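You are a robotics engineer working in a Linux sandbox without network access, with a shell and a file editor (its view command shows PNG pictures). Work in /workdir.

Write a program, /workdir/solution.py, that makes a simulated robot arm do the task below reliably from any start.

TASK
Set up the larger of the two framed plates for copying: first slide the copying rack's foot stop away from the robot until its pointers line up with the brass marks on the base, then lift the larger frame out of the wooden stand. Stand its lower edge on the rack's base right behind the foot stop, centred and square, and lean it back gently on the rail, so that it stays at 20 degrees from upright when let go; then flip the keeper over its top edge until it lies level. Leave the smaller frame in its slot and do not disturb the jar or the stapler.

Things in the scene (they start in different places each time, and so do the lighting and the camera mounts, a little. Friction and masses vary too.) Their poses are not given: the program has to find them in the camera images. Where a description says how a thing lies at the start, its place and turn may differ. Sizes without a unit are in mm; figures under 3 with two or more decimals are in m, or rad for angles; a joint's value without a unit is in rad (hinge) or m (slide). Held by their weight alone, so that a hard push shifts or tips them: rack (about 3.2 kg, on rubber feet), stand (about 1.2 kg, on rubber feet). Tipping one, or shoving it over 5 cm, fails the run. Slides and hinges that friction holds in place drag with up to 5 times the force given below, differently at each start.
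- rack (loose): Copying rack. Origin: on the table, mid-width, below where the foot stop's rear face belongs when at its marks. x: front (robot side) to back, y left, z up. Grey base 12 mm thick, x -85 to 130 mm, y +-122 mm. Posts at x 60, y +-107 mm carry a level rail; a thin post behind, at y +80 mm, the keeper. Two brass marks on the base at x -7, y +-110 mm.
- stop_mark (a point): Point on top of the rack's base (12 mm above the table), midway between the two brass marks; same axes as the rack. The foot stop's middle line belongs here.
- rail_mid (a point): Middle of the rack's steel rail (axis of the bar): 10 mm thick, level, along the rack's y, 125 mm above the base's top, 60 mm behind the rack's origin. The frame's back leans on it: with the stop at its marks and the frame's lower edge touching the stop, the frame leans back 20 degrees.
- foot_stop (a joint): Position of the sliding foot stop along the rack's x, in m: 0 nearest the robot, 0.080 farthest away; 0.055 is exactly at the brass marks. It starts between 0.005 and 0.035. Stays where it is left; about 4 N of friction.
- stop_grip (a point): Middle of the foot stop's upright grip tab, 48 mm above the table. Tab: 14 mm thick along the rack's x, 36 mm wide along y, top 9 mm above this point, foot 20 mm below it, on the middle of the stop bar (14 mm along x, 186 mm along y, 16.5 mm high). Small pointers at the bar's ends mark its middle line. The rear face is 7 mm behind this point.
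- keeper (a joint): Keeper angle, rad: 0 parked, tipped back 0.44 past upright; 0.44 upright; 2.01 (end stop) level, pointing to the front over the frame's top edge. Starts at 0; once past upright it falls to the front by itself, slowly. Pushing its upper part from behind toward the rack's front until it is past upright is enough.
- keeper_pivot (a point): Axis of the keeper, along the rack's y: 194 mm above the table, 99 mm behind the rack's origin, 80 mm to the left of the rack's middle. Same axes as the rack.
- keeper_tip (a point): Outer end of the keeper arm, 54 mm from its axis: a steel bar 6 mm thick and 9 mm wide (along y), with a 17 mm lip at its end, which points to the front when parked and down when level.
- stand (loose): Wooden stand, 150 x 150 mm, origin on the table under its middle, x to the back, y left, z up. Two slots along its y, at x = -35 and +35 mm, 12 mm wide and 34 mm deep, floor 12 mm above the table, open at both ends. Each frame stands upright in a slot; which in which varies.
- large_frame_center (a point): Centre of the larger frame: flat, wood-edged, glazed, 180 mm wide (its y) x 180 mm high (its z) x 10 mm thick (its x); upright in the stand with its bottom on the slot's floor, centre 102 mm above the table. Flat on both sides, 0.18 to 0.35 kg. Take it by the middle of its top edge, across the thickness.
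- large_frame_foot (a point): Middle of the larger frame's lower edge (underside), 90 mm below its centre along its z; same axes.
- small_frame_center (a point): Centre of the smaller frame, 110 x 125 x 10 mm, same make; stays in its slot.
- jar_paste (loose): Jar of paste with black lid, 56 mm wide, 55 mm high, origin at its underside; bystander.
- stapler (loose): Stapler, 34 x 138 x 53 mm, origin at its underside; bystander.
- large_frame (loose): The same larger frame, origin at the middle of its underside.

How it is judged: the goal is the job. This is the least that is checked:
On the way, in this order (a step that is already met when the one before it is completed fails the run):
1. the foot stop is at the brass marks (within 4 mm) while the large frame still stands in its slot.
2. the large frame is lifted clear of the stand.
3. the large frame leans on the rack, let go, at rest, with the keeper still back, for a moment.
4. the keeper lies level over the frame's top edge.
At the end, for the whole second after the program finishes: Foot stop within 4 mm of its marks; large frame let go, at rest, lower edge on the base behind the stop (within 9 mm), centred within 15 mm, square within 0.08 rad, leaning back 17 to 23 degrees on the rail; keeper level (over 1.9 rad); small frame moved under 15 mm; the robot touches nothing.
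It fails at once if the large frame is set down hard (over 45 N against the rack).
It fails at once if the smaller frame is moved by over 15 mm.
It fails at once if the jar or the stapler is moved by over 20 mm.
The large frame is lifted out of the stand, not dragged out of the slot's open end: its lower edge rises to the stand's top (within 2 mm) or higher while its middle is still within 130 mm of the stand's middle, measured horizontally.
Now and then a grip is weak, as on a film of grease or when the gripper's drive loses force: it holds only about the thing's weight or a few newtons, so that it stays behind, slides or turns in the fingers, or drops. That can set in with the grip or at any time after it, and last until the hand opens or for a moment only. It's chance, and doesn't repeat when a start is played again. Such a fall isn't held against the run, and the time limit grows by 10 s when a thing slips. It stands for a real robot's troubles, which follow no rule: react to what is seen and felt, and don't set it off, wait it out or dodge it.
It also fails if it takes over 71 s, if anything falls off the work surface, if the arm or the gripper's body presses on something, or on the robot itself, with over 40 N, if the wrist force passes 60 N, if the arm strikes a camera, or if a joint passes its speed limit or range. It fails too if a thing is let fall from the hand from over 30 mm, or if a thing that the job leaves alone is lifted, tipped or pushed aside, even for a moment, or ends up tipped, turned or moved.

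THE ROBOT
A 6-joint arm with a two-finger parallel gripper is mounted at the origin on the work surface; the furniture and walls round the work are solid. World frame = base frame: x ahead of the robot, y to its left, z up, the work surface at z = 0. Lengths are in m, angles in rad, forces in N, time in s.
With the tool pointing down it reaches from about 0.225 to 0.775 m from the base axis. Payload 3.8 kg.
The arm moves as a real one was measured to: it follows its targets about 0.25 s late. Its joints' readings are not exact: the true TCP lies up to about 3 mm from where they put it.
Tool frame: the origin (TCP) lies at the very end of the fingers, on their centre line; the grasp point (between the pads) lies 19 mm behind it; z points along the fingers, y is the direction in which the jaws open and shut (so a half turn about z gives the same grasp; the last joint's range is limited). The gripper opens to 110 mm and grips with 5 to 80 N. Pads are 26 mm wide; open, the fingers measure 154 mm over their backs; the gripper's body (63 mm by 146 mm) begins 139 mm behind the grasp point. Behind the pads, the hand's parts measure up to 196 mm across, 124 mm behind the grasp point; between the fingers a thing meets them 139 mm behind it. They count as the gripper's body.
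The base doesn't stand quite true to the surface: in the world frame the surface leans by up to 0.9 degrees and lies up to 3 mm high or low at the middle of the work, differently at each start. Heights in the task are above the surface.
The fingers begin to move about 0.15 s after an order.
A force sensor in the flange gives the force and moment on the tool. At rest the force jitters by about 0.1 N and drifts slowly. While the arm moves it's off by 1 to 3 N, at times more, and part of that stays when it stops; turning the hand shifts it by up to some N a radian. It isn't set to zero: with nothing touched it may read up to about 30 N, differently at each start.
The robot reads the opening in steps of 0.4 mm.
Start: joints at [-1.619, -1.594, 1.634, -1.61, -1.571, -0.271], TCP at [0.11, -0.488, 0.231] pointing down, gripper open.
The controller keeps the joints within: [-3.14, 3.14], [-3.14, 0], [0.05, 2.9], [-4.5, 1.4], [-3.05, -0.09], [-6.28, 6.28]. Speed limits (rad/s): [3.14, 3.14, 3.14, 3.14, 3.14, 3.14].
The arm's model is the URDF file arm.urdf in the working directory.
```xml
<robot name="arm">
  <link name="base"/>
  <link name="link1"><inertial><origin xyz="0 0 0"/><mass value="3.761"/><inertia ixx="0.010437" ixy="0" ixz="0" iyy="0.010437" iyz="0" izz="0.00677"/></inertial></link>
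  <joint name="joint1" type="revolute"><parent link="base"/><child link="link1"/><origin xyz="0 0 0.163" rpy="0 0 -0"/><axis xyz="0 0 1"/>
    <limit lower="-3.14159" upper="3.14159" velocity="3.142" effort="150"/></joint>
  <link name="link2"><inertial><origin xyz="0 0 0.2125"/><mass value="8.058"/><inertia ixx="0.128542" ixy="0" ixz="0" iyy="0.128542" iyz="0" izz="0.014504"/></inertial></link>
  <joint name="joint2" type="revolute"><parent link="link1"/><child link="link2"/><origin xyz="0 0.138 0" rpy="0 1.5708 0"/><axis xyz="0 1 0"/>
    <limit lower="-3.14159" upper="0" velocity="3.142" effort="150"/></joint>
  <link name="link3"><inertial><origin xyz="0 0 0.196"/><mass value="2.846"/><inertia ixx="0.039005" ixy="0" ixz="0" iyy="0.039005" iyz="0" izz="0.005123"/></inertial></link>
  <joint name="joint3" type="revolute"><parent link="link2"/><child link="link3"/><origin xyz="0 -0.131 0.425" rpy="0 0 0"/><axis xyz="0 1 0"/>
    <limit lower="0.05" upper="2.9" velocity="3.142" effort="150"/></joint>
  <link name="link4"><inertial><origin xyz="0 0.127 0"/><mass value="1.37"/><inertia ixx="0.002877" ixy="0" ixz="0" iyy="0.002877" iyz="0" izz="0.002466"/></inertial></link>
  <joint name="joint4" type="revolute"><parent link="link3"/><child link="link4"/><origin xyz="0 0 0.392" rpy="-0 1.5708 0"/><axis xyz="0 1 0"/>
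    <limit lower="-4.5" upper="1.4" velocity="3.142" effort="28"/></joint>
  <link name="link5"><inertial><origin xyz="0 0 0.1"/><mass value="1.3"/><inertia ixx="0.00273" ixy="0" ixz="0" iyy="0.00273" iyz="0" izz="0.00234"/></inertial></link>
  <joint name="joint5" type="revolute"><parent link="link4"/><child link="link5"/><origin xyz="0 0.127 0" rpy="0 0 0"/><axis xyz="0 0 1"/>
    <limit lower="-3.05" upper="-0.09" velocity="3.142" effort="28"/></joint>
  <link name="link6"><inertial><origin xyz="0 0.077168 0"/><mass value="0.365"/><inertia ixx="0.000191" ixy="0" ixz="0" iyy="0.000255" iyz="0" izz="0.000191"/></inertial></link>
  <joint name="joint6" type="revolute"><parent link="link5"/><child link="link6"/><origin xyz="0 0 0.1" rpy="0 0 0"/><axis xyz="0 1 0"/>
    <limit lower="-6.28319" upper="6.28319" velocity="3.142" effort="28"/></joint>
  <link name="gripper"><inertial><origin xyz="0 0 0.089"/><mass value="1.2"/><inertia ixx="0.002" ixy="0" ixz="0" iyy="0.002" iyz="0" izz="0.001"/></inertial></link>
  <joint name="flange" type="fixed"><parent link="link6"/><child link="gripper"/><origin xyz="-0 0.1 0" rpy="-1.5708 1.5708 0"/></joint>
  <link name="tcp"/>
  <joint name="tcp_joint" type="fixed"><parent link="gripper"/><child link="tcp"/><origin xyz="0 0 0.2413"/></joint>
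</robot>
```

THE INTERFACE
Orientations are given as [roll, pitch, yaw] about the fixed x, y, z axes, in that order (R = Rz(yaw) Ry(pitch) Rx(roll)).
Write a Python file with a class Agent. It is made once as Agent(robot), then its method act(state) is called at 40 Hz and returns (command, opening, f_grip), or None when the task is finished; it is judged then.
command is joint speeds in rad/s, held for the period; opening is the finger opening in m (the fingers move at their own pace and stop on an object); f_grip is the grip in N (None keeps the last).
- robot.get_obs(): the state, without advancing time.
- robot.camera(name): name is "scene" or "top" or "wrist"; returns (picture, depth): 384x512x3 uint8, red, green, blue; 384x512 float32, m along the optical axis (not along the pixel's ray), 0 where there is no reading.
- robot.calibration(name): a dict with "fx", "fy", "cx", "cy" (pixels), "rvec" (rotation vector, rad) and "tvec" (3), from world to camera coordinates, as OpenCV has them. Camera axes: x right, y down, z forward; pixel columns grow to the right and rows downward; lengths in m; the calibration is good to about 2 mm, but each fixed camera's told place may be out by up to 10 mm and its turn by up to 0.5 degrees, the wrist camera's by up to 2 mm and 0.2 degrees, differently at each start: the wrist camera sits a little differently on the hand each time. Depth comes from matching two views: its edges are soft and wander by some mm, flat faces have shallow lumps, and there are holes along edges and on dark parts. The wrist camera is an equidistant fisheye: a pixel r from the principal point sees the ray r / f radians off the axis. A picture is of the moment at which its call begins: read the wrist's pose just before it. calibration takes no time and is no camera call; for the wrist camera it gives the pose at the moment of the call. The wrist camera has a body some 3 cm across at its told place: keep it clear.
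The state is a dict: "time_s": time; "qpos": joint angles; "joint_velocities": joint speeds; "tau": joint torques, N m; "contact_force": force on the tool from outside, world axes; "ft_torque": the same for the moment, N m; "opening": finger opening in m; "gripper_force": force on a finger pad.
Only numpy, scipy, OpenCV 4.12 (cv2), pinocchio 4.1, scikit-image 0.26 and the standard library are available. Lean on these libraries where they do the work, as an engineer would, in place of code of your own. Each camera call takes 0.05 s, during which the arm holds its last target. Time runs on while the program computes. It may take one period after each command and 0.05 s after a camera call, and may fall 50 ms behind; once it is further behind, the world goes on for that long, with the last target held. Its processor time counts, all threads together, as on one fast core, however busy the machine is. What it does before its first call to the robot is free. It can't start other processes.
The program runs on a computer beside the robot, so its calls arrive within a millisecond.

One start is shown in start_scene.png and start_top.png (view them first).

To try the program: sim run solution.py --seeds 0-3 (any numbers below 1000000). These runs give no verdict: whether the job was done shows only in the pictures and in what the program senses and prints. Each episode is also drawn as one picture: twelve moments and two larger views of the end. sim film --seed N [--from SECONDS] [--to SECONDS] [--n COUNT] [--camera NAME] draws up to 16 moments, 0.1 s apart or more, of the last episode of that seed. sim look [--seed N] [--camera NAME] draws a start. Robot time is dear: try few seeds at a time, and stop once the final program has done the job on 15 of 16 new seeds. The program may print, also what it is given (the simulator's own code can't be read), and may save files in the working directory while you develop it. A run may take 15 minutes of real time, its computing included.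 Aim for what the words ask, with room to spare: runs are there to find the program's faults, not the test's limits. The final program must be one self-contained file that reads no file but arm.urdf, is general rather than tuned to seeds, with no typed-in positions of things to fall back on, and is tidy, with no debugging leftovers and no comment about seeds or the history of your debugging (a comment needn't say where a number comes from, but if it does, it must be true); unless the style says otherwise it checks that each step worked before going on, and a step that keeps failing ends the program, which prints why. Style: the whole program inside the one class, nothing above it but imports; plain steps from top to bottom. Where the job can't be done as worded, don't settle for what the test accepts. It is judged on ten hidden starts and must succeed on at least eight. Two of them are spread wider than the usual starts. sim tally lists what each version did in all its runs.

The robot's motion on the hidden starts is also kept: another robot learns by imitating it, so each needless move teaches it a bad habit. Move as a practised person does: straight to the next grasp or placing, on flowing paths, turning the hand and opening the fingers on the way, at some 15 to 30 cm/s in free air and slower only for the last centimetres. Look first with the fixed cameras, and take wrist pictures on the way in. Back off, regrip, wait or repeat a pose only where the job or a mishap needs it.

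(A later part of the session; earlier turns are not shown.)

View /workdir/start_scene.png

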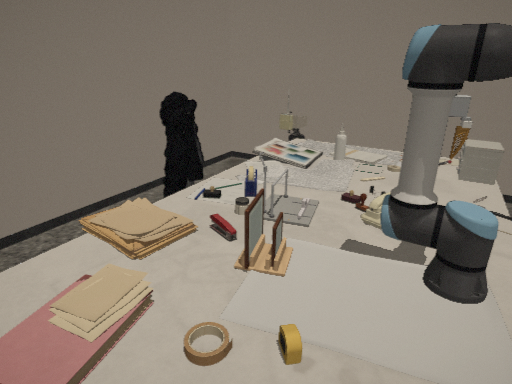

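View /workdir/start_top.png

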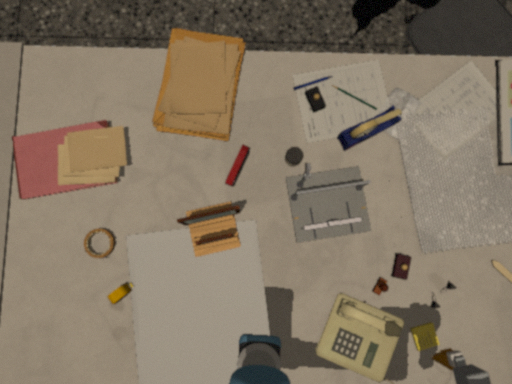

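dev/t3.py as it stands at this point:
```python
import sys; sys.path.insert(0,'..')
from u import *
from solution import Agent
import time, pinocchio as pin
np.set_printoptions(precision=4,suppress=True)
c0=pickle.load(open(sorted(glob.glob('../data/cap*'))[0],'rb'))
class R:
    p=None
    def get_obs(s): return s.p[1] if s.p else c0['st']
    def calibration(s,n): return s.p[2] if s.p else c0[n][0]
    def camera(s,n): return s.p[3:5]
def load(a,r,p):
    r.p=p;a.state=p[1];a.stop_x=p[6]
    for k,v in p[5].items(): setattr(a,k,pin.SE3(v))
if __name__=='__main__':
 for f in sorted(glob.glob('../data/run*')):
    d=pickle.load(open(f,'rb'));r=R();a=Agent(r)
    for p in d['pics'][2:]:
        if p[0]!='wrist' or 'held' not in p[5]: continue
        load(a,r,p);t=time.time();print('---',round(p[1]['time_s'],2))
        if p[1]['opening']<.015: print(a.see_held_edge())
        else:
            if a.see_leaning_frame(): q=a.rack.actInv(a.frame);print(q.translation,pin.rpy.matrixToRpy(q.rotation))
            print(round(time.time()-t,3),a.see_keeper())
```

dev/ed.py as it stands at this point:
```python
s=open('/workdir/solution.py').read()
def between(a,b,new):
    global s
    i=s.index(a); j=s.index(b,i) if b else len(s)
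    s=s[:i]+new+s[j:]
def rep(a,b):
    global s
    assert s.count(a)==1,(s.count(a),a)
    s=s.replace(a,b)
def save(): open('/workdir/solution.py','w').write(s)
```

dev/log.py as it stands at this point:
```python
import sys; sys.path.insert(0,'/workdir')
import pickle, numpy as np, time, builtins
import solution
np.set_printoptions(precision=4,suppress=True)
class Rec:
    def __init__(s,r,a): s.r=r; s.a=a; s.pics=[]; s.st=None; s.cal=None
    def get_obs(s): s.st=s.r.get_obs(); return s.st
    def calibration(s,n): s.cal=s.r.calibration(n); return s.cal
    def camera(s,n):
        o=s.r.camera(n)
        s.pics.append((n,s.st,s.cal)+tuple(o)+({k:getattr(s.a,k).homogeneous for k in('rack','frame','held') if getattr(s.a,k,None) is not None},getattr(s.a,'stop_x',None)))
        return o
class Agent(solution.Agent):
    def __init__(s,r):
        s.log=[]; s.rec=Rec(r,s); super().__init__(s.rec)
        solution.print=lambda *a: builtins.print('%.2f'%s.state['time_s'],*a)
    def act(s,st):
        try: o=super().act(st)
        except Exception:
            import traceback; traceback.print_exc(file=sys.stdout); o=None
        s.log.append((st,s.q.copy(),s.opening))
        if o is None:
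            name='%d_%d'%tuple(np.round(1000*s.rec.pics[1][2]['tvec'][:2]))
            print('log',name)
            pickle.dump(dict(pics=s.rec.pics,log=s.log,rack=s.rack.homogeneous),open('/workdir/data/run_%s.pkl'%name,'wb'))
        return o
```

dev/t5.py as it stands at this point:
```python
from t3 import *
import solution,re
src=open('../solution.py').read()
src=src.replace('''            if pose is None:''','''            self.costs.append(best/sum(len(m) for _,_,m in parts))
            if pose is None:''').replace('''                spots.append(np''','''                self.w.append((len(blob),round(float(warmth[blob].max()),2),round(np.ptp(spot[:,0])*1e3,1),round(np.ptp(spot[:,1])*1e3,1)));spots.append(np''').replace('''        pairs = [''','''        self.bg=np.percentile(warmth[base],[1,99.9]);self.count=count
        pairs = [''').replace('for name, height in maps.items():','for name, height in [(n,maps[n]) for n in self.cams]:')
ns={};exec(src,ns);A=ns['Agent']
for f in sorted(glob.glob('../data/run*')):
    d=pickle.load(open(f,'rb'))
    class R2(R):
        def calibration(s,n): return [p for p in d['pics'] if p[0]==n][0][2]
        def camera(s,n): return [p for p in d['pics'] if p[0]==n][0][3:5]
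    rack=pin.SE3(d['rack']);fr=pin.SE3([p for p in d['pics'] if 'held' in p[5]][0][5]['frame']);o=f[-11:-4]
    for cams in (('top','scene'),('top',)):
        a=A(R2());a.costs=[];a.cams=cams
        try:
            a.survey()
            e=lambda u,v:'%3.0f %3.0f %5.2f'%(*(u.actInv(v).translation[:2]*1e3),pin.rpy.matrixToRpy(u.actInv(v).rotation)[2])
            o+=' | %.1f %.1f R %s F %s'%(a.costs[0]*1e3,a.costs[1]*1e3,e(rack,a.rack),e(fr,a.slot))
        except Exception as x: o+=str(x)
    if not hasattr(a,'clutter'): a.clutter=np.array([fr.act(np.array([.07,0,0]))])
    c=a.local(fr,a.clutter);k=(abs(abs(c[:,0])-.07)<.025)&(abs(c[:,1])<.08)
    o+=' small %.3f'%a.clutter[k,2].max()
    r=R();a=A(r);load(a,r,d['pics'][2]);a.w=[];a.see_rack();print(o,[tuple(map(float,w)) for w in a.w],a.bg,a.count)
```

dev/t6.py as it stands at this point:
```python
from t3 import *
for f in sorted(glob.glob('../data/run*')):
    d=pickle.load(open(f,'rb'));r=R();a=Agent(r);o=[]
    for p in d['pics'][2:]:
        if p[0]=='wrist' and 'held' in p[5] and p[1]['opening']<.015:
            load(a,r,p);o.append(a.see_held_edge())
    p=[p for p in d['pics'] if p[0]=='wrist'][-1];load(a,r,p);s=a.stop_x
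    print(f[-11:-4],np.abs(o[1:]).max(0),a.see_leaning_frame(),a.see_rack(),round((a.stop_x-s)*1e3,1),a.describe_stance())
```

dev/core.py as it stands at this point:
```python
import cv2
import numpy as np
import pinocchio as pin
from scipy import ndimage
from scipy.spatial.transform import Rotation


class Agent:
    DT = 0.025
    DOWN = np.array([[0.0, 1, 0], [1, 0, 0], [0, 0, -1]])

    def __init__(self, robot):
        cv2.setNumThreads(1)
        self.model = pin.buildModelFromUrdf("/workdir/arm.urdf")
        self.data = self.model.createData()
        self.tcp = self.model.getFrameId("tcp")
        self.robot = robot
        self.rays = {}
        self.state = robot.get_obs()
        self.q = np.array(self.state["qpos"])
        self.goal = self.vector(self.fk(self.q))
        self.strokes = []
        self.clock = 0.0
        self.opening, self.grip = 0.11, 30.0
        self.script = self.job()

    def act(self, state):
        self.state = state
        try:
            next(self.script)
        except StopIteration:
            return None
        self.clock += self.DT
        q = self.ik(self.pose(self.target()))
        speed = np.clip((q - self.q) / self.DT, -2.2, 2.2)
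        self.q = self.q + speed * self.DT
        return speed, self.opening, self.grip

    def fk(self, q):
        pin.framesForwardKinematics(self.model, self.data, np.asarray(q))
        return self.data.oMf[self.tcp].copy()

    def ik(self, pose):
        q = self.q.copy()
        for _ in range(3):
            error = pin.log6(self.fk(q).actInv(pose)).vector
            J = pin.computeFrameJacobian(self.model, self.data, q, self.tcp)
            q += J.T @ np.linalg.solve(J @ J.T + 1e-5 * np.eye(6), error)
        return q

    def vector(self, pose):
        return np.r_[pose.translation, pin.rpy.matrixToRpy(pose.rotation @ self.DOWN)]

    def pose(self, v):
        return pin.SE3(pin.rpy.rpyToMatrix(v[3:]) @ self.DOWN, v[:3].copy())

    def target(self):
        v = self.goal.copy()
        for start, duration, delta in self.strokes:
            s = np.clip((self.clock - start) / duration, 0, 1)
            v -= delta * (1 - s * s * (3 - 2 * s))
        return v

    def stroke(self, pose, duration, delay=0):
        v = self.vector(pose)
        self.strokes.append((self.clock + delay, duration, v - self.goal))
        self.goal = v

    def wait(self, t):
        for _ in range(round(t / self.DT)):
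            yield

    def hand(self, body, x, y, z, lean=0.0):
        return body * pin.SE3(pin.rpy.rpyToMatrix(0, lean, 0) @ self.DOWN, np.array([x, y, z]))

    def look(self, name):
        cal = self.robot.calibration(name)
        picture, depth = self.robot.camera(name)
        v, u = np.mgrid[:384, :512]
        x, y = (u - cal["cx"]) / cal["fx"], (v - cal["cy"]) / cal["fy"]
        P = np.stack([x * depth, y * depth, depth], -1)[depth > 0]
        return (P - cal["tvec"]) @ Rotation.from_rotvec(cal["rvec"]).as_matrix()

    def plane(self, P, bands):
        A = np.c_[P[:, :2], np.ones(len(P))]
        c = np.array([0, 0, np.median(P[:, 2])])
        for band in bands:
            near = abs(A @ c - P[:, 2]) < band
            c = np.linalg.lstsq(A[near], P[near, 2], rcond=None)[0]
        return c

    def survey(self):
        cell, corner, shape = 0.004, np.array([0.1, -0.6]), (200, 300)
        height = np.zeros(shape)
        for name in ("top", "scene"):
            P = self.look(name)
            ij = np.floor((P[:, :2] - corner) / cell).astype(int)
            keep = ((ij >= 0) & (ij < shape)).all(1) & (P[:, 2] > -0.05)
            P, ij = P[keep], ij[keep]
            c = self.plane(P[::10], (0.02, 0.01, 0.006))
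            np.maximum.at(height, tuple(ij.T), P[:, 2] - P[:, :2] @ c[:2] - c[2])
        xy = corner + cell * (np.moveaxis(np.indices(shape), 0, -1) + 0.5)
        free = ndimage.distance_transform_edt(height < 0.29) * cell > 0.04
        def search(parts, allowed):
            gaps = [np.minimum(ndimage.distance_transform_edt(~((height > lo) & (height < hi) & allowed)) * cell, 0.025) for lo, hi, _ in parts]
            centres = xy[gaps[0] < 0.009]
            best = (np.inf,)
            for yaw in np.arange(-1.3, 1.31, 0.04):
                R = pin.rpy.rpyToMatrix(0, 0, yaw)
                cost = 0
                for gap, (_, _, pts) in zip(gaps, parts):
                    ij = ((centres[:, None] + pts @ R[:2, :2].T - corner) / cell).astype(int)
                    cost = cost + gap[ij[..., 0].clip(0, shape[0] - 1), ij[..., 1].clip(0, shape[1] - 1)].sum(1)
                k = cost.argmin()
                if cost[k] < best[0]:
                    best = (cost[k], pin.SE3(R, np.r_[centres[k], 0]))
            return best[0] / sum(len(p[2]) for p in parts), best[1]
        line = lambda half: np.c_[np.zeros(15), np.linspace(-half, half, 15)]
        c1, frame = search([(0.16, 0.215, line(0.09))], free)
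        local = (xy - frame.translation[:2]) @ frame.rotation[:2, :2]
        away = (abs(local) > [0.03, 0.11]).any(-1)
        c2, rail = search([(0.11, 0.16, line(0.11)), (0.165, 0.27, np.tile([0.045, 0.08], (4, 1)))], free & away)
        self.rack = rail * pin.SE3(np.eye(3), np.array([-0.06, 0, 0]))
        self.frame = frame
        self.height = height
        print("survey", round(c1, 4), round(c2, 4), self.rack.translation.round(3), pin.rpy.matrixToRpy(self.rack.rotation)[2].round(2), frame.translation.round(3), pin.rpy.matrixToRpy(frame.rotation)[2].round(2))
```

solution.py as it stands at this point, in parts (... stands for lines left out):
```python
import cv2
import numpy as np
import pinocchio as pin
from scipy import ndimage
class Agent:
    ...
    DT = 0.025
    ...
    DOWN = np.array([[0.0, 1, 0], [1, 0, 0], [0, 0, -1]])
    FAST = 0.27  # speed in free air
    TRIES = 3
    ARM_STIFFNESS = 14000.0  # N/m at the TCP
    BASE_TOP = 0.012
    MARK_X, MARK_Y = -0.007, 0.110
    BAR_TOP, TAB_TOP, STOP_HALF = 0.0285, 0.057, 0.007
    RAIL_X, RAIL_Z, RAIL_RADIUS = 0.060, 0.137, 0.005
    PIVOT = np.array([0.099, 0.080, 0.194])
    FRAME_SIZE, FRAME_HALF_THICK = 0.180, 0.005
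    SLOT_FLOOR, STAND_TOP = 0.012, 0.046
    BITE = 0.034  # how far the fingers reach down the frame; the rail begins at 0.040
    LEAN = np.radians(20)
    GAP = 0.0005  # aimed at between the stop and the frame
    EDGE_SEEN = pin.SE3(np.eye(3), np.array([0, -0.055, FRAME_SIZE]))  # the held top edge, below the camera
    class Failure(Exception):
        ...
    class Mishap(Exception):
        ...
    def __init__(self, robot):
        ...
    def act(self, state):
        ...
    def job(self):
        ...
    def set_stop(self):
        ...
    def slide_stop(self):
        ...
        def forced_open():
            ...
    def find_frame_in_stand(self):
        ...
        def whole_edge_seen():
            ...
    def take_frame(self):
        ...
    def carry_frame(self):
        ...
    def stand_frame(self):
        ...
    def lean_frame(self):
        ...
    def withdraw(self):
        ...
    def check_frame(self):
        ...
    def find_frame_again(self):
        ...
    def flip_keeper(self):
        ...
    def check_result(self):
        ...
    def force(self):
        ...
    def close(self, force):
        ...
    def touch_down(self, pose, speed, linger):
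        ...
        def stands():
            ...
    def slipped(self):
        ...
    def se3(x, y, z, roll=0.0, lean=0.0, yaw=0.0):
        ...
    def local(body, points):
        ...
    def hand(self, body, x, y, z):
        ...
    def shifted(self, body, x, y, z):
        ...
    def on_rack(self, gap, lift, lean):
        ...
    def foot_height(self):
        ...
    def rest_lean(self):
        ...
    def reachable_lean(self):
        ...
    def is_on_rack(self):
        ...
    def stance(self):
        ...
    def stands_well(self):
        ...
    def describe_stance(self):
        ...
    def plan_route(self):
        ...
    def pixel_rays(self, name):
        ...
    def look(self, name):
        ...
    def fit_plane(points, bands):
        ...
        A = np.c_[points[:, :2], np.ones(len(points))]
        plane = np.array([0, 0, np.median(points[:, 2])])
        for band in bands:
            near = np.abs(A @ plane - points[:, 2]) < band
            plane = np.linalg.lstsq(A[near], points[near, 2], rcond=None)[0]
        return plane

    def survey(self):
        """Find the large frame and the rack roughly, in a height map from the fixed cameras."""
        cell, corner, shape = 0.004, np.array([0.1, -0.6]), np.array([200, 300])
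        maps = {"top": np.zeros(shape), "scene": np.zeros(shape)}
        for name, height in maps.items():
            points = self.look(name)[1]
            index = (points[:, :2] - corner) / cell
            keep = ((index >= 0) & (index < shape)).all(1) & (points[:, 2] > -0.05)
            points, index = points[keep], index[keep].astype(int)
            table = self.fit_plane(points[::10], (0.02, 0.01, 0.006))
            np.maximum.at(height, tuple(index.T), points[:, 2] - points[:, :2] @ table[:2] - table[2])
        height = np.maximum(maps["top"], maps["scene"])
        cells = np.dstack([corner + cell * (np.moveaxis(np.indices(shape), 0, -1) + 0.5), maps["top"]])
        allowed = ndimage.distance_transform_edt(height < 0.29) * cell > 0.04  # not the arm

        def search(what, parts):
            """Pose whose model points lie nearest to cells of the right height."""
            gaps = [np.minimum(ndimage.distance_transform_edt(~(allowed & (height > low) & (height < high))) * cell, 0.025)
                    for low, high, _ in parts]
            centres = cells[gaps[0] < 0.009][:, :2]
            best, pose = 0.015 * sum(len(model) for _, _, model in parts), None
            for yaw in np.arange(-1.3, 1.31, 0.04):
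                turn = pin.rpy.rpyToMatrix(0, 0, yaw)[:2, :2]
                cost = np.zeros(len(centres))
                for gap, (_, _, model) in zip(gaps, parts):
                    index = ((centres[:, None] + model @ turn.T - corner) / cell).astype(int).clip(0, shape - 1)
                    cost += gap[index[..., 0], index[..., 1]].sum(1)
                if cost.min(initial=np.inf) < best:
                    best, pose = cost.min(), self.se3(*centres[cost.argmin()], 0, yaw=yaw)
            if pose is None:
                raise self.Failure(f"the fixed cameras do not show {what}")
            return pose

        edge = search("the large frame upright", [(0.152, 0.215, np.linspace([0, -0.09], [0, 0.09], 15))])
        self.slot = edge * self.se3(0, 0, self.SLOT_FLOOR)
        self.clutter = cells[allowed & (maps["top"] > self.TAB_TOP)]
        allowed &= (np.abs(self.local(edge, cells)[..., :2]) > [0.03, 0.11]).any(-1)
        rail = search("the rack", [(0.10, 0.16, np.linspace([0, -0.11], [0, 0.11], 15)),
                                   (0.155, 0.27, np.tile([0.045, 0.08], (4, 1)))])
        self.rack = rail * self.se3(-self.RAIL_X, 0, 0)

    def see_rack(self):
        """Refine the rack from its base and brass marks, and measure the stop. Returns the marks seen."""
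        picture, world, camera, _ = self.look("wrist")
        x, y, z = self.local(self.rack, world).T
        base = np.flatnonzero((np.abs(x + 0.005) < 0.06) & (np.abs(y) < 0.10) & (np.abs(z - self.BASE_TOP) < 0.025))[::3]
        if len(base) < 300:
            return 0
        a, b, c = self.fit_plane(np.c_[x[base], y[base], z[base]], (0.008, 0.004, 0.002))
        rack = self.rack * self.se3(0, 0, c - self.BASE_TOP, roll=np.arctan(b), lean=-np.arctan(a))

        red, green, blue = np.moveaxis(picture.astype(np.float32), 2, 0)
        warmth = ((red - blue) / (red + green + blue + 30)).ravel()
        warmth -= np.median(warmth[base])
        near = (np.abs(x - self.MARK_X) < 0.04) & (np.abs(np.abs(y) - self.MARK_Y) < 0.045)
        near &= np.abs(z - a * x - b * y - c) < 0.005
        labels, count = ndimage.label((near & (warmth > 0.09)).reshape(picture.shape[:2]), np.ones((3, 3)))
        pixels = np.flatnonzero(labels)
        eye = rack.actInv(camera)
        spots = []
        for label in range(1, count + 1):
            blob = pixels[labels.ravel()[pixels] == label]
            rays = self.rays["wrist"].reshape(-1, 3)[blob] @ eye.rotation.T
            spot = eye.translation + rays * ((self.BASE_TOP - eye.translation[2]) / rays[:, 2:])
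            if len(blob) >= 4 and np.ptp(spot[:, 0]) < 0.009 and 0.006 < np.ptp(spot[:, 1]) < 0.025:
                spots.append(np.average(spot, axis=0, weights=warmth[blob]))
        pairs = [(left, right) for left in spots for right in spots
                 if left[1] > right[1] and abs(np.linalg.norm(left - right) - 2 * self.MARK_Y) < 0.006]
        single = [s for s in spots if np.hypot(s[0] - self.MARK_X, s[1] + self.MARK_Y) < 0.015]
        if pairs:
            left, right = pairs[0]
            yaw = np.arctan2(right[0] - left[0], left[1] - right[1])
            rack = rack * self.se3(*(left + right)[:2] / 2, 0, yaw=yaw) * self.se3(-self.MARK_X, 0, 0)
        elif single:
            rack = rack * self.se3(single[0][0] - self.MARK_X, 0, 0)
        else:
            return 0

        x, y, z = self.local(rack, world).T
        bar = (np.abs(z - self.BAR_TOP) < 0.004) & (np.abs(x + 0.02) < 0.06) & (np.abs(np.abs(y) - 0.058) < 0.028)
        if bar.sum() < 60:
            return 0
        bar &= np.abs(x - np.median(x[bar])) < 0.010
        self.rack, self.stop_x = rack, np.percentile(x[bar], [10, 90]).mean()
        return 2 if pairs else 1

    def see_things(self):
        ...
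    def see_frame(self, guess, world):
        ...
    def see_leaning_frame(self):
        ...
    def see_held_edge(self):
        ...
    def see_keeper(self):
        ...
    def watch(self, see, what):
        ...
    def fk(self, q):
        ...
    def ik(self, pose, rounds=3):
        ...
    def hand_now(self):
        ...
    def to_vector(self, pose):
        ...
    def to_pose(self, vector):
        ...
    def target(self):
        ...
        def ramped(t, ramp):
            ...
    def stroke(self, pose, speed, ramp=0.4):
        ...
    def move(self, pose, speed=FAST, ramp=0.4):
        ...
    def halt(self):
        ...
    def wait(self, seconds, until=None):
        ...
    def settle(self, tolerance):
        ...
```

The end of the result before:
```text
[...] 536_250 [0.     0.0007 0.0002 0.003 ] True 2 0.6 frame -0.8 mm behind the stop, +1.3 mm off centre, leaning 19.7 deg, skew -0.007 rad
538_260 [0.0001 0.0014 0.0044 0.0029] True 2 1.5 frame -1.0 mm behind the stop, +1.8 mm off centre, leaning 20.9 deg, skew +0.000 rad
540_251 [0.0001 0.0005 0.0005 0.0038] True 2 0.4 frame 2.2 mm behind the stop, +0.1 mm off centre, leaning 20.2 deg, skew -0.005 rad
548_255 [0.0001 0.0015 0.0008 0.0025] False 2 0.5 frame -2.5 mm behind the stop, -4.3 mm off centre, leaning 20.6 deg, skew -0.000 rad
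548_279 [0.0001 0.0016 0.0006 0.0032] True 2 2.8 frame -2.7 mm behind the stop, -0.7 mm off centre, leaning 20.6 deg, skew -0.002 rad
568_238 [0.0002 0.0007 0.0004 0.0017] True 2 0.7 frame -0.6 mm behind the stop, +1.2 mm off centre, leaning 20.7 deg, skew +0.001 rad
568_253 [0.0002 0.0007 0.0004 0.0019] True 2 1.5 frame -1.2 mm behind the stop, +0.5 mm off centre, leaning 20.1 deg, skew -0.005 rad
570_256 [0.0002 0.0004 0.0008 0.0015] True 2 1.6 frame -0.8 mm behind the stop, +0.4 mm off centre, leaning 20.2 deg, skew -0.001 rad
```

```bash
cd /workdir/dev; cat > t7.py <<'E'
from t3 import *
src=open('../solution.py').read()
src=src.replace('''            if pose is None:''','''            self.costs.append(best/sum(len(m) for _,_,m in parts))
            if pose is None:''').replace('0.015 * sum','0.03 * sum').replace('''        def search(''','''        if self.mask is not None: allowed&=np.linalg.norm(cells[...,:2]-self.mask,axis=-1)>.13
        def search(''').replace('0.152','self.low').replace('''        self.rack, self.stop_x = rack''','''        self.pp=np.percentile(x[bar],[10,90])
        self.rack, self.stop_x = rack''')
ns={};exec(src,ns);A=ns['Agent']
for f in sorted(glob.glob('../data/run*')):
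    d=pickle.load(open(f,'rb'))
    class R2(R):
        def calibration(s,n): return [p for p in d['pics'] if p[0]==n][0][2]
        def camera(s,n): return [p for p in d['pics'] if p[0]==n][0][3:5]
    fr=pin.SE3([p for p in d['pics'] if 'held' in p[5]][0][5]['frame']);o=[]
    for low in (.152,.157):
      for mask in (None,fr.translation[:2]):
        a=A(R2());a.costs=[];a.low=low;a.mask=mask
        try:a.survey()
        except Exception: pass
        o.append(a.costs[0]*1e3)
    r=R();a=A(r);w=[]
    W=[p for p in d['pics'] if p[0]=='wrist']
    for p in W[:4]+W[-1:]:
        load(a,r,p);a.see_rack();w.append(np.ptp(a.pp)*500)
    print(np.round(o,1),np.round(w,1),round((a.pp[0]+.0056-p[6])*1e3,1))
E
python3 t7.py
```

```text
[0.  7.6 0.  8.7] [4.7 5.2 5.2 4.7 4.9] 1.5
[0.  3.7 0.3 3.7] [4.8 5.  5.  4.8 6. ] 1.1
[ 1.6 14.4  1.7 14.4] [4.9 5.3 5.3 5.  5.5] 0.6
[ 0.  14.3  0.  14.3] [4.7 5.3 5.3 4.7 6.6] 2.0
[ 0.3 14.2  0.5 14.2] [4.8 5.1 5.1 4.8 5.5] 1.7
[0.5 6.8 0.5 6.8] [4.7 5.2 5.2 4.8 5.7] 0.5
[ 0.5 10.3  0.5 10.9] [4.9 5.1 4.9 5.  5.7] 0.6
[ 0.5 15.1  1.1 15.1] [4.7 5.  5.  4.8 5.9] 1.2
[0.  4.4 0.3 4.6] [4.9 5.1 5.1 5.1 5. ] 1.1
[ 0.  12.6  0.  12.6] [4.7 5.1 5.2 5.1 5.6] 0.6
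[0.3 4.3 0.3 4.8] [4.7 5.1 5.  5.  7.3] 1.1
[0.9 3.3 0.9 5.7] [4.7 5.  4.8 4.7 5.7] 0.6
[ 0.  14.9  0.  14.9] [4.7 5.1 5.1 4.8 6.2] 0.9
[ 0.  10.8  0.  10.8] [4.8 5.2 5.2 5.1 5.7] 1.5
```

```bash
cd /workdir/dev; cat > edit5.py <<'E'
from ed import *
between('    def survey(self):','    def see_rack','''    def survey(self):
        """Find the stand and the rack roughly, in height maps from the fixed cameras."""
        cell, corner, shape = 0.004, np.array([0.1, -0.6]), np.array([200, 300])
        top, side = np.zeros(shape), np.zeros(shape)
        for name, height in (("top", top), ("scene", side)):
            points = self.look(name)[1]
            index = (points[:, :2] - corner) / cell
            keep = ((index >= 0) & (index < shape)).all(1) & (points[:, 2] > -0.05)
            points, index = points[keep], index[keep].astype(int)
            table = self.fit_plane(points[::10], (0.02, 0.01, 0.006))
            np.maximum.at(height, tuple(index.T), points[:, 2] - points[:, :2] @ table[:2] - table[2])
        both = np.maximum(top, side)
        cells = np.dstack([corner + cell * (np.moveaxis(np.indices(shape), 0, -1) + 0.5), top])
        allowed = ndimage.distance_transform_edt(top < 0.29) * cell > 0.04  # not the arm

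        def gaps(height, low, high):
            """Each cell's distance to the nearest cell within a band of heights."""
            band = allowed & (height > low) & (height < high)
            return np.minimum(ndimage.distance_transform_edt(~band) * cell, 0.025)

        def line(x, half):
            return np.linspace([x, -half], [x, half], 11)

        def search(parts):
            """Best (mean gap, pose) for a model of (gaps, points) parts, centred on the first part."""
            centres = cells[parts[0][0] < 0.005][:, :2]
            best = (np.inf, None)
            for yaw in np.arange(-1.3, 1.31, 0.04):
                turn = pin.rpy.rpyToMatrix(0, 0, yaw)[:2, :2]
                costs = []
                for gap, model in parts:
                    index = ((centres[:, None] + model @ turn.T - corner) / cell).astype(int).clip(0, shape - 1)
                    costs.append(gap[index[..., 0], index[..., 1]])
                cost = np.hstack(costs).mean(1)
                if cost.min(initial=np.inf) < best[0]:
                    best = (cost.min(), self.se3(*centres[cost.argmin()], 0, yaw=yaw))
            return best

        large = [(gaps(top, 0.11, 0.215), line(0, 0.09)), (gaps(both, 0.152, 0.215), line(0, 0.09))]
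        small = gaps(top, 0.09, 0.15)
        (cost, edge), other = min(((search(large + [(small, line(x, 0.05))]), x) for x in (-0.07, 0.07)), key=lambda fit: fit[0][0])
        if cost > 0.008:
            raise self.Failure("the fixed cameras do not show the two frames in the stand")
        self.slot = edge * self.se3(0, 0, self.SLOT_FLOOR)
        self.clutter = cells[allowed & (top > self.TAB_TOP)]

        allowed &= (np.abs(self.local(edge, cells)[..., :2] - [other / 2, 0]) > [0.06, 0.11]).any(-1)
        keeper = np.tile([0.045, 0.08], (3, 1))
        cost, rail = search([(gaps(top, 0.09, 0.16), line(0, 0.11)), (gaps(both, 0.155, 0.27), keeper)])
        if cost > 0.012:
            raise self.Failure("the fixed cameras do not show the rack")
        self.rack = rail * self.se3(-self.RAIL_X, 0, 0)

''')
rep('''        self.rack, self.stop_x = rack, np.percentile(x[bar], [10, 90]).mean()
''','''        front, rear = np.percentile(x[bar], [10, 90])
        rear = min(rear, front + 1.5 * self.STOP_HALF)  # a frame behind the bar blurs into it
        self.rack, self.stop_x = rack, (front + rear) / 2
''')
save()
E
python3 edit5.py; cat > t7.py <<'E'
from t3 import *
src=open('../solution.py').read()
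src=src.replace('''            return best
''','''            self.costs.append(best[0]*1e3);return best
''').replace('''        def gaps(''','''        if self.mask is not None: allowed&=np.linalg.norm(cells[...,:2]-self.mask,axis=-1)>.10
        def gaps(''')
ns={};exec(src,ns);A=ns['Agent']
np.set_printoptions(precision=1)
for f in sorted(glob.glob('../data/run*')):
    d=pickle.load(open(f,'rb'))
    class R2(R):
        def calibration(s,n): return [p for p in d['pics'] if p[0]==n][0][2]
        def camera(s,n): return [p for p in d['pics'] if p[0]==n][0][3:5]
    rack=pin.SE3(d['rack']);fr=pin.SE3([p for p in d['pics'] if 'held' in p[5]][0][5]['frame']);o=[]
    e=lambda u,v:'%3.0f %3.0f %5.2f'%(*(u.actInv(v).translation[:2]*1e3),pin.rpy.matrixToRpy(u.actInv(v).rotation)[2])
    for mask in (None,fr.translation[:2],rack.act(np.array([.06,0,0]))[:2]):
        a=A(R2());a.costs=[];a.mask=mask;t=time.time()
        try:a.survey()
        except Exception: pass
        o.append(np.array(a.costs))
        if mask is None:o+=[e(rack,a.rack),'|',e(fr,a.slot),round(time.time()-t,2)]
    print(*o)
E
OMP_NUM_THREADS=1 python3 t7.py
```

```text
[8.5 0.1 0.3]   7 -15  0.00 |   5  -2  0.06 0.2 [13.  14.1] [8.5 0.1 9.8]
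[8.3 0.1 0. ]   8   7 -0.01 |   5  -0  0.03 0.18 [12.4 15.2] [ 8.3  0.1 10.1]
[ 1.6 10.   0.3]  13   0 -0.02 |   9  -9  0.01 0.18 [13.4 14.7] [ 1.6 10.   9.8]
[0.  8.3 0. ]   9  -1  0.01 |   5   2 -0.04 0.19 [12.6 14.8] [ 0.   8.3 10.1]
[8.5 0.1 0. ]   1  17 -0.02 |  -2  -1  0.01 0.18 [12.3 15.3] [ 8.5  0.1 10.1]
[1.5 9.7 0.3]  -6 -14 -0.04 | -12   3  0.03 0.16 [12.7 15.2] [1.5 9.7 9.7]
[8.9 0.6 0.3]   2  -2  0.04 |   1   0 -0.03 0.17 [13.2 15.7] [ 8.9  0.6 10.3]
[0.6 8.9 0.3]  -5   3 -0.01 |  -5   3 -0.04 0.18 [13.  15.1] [ 0.6  8.9 10. ]
[9.1 0.7 0. ]  -5 -20 -0.02 |  -4 -14  0.01 0.18 [12.1 15. ] [ 9.1  0.7 10.3]
[0.  8.3 0. ]  -4   0 -0.02 |  -7   6 -0.03 0.18 [12.5 15. ] [0.  8.3 9. ]
[8.7 0.7 2.6]  -5  -7 -0.06 |  -0   2  0.01 0.16 [12. 16.] [8.7 0.7 9.6]
[ 3.  11.2  0.3]  -6   9 -0.05 | -13   9 -0.05 0.14 [10.8 15.4] [ 3.  11.2 10.5]
[0.  8.3 0. ]   2  -2 -0.02 |   0  -9 -0.01 0.15 [12.9 15.2] [0.  8.3 9.8]
[8.3 0.  0. ]  -3   1 -0.06 |   0   3 -0.05 0.17 [14.4 15.9] [ 8.3  0.  10.4]
```

```bash
cd /workdir/dev; cat > edit6.py <<'E'
from ed import *
rep('parts[0][0] < 0.005','parts[0][0] < 0.009')
rep('if cost > 0.012','if cost > 0.008')
save()
E
python3 edit6.py; cat > faultA.py <<'E'
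import sys; sys.path.insert(0,'/workdir/dev')
import log, numpy as np
class Agent(log.Agent):
    """weak tab grip, frame left behind, frame placed off centre, keeper missed"""
    n=0; placed=0; kp=0
    def close(s,f):
        s.n+=1; s.fault=None
        r=yield from super().close(f)
        if s.n==1: s.fault='tab'
        if f<30 and not hasattr(s,'did'): s.did=1; s.fault='frame'
        return r
    def on_rack(s,*a):
        p=super().on_rack(*a)
        if not s.placed: p.translation=p.translation+s.rack.rotation@[0,-0.018,0]
        return p
    def check_frame(s):
        s.placed=1
        yield from super().check_frame()
    def move(s,pose,speed=0.27,ramp=0.4):
        if speed==0.08 and not s.kp:
            s.kp=1; pose=s.shifted(s.rack,-0.022,0,0)
            yield from super().move(pose,speed,ramp)
            yield from super().move(s.shifted(s.rack,0,0,0.05),0.12,ramp); return
        yield from super().move(pose,speed,ramp)
    def act(s,st):
        o=super().act(st)
        if o is None: return o
        f=getattr(s,'fault',None)
        if f=='tab' and o[1]==0: return o[0],o[1],5.0
        if f=='frame' and o[1]==0: return o[0],0.0115,o[2]
        return o
E
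cat > faultB.py <<'E'
import sys; sys.path.insert(0,'/workdir/dev')
import log, numpy as np
class Agent(log.Agent):
    """fingers let go during the descent at the rack"""
    k=0
    def act(s,st):
        o=super().act(st)
        if o is None: return o
        if s.held is not None and hasattr(s,'max_lean') and s.k<8 and (s.k or s.foot_height()<0.085):
            s.k+=1; return o[0],0.0125,o[2]
        return o
E
cd ..; sim run dev/faultA.py --seeds 2,13; sim run dev/faultB.py --seeds 9,12
```

```text
seed 2: ran (38.91 s, 0.28 s of it while the program computed)
  peaks (forces smoothed over 0.04 s; joint_speed as a share of its limit): {'wrist_N': 15.5, 'joint_speed': 0.39}
  printed:
    5.16 stop -0.03702002657254945
    5.36 Mishap: the stop is -30.0 mm off its marks
    6.98 trail 0.0029377165366648627 0.001790401635521668
    7.78 stop -0.006214903502416471
    8.83 stop -0.005965843496512847
    10.68 route 1 0.097 [ 0.5777 -0.1671 -0.0055] [0.6243 0.2005 0.0099]
    12.93 Mishap: the frame moved in the fingers: 20 mm down, 0 mm along, 0.00 rad
    13.38 Mishap: the frame moved in the fingers: 6 mm down, 0 mm along, 0.00 rad
    18.86 lift -0.0005784617726332531
    19.41 rail True
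    20.73 Mishap: the frame stands badly: frame 0.6 mm behind the stop, -19.4 mm off centre, leaning 19.1 deg, skew +0.009 rad
    21.86 route 1 0.1 [ 0.5777 -0.1671 -0.0055] [ 0.5811 -0.1869  0.0069]
    27.18 lift -0.0003846923998487694
    27.73 rail True
    33.73 Mishap: the keeper has not come level
    37.36 Done: keeper level, stop +2.6 mm from its marks, frame -0.6 mm behind the stop, +0.5 mm off centre, leaning 19.7 deg, skew -0.002 rad
    log 527_232
seed 13: ran (43.23 s, 0.21 s of it while the program computed)
  peaks (forces smoothed over 0.04 s; joint_speed as a share of its limit): {'wrist_N': 19.24, 'joint_speed': 0.3}
  printed:
    6.03 stop -0.05408190976700504
    6.23 Mishap: the stop is -47.1 mm off its marks
    8.23 trail 0.003521485592510018 0.0018345607117742045
    9.03 stop -0.006380476639341988
    10.08 stop -0.00545421741975222
    11.61 route 1 0.097 [0.5222 0.2058 0.0007] [ 0.5013 -0.1175  0.0115]
    13.83 Mishap: the frame moved in the fingers: 20 mm down, -1 mm along, 0.00 rad
    14.28 Mishap: the frame moved in the fingers: 6 mm down, -0 mm along, 0.00 rad
    16.06 Mishap: the frame moved in the fingers: 20 mm down, -0 mm along, -0.00 rad
    16.21 Mishap: the frame has slipped out of the fingers
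    17.43 route 1 0.097 [0.5222 0.2058 0.0007] [ 0.5001 -0.1175  0.0115]
    23.18 lift -0.00025128849436166154
    23.73 rail True
    25.06 Mishap: the frame stands badly: frame -0.9 mm behind the stop, -18.1 mm off centre, leaning 19.4 deg, skew -0.001 rad
    26.18 route 1 0.1 [0.5222 0.2058 0.0007] [0.5276 0.1879 0.0129]
    31.56 lift -0.0007716547669945548
    32.11 rail True
    38.11 Mishap: the keeper has not come level
    41.73 Done: keeper level, stop +1.8 mm from its marks, frame -0.4 mm behind the stop, -0.0 mm off centre, leaning 20.1 deg, skew -0.005 rad
    log 522_252
seed 2 drawn, picture: /workdir/pics/film_24_2.png
seed 13 drawn, picture: /workdir/pics/film_24_13.png
2 run
seed 9: ran (28.77 s, 0.17 s of it while the program computed)
  peaks (forces smoothed over 0.04 s; joint_speed as a share of its limit): {'wrist_N': 17.67, 'joint_speed': 0.31}
  printed:
    6.17 trail 0.0018260536354190889 0.00027307517710048706
    6.97 stop -0.007216990656119034
    8.02 stop -0.006612120502220817
    10.09 route 1 0.097 [ 0.4416  0.2381 -0.0029] [ 0.4601 -0.2267  0.0114]
    14.59 Mishap: the frame has slipped out of the fingers
    15.57 route 1 0.1 [ 0.4416  0.2381 -0.0029] [0.4568 0.2503 0.0092]
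    17.97 Mishap: the frame moved in the fingers: 12 mm down, -0 mm along, 0.00 rad
    23.32 lift 0.00011647673964049025
    23.94 rail True
    27.32 Done: keeper level, stop +0.9 mm from its marks, frame 0.1 mm behind the stop, +1.6 mm off centre, leaning 20.6 deg, skew -0.004 rad
    log 524_251
seed 12: ran (24.72 s, 0.17 s of it while the program computed)
  peaks (forces smoothed over 0.04 s; joint_speed as a share of its limit): {'wrist_N': 15.77, 'joint_speed': 0.3}
  printed:
    5.95 trail 0.00023204174796237817 0.00026193696347589
    6.75 stop -0.00737217458007783
    7.80 stop -0.007059305103419291
    9.25 route 1 0.097 [ 0.5235  0.1539 -0.0004] [ 0.516  -0.1499  0.0132]
    13.18 Mishap: the frame has slipped out of the fingers
    14.15 route 1 0.1 [ 0.5235  0.1539 -0.0004] [0.5468 0.1793 0.0111]
    19.15 lift -0.0012484719316119205
    19.88 rail True
    23.27 Done: keeper level, stop +1.6 mm from its marks, frame -1.3 mm behind the stop, -0.2 mm off centre, leaning 20.7 deg, skew -0.006 rad
    log 528_239
seed 9 drawn, picture: /workdir/pics/film_26_9.png
seed 12 drawn, picture: /workdir/pics/film_26_12.png
2 run
```

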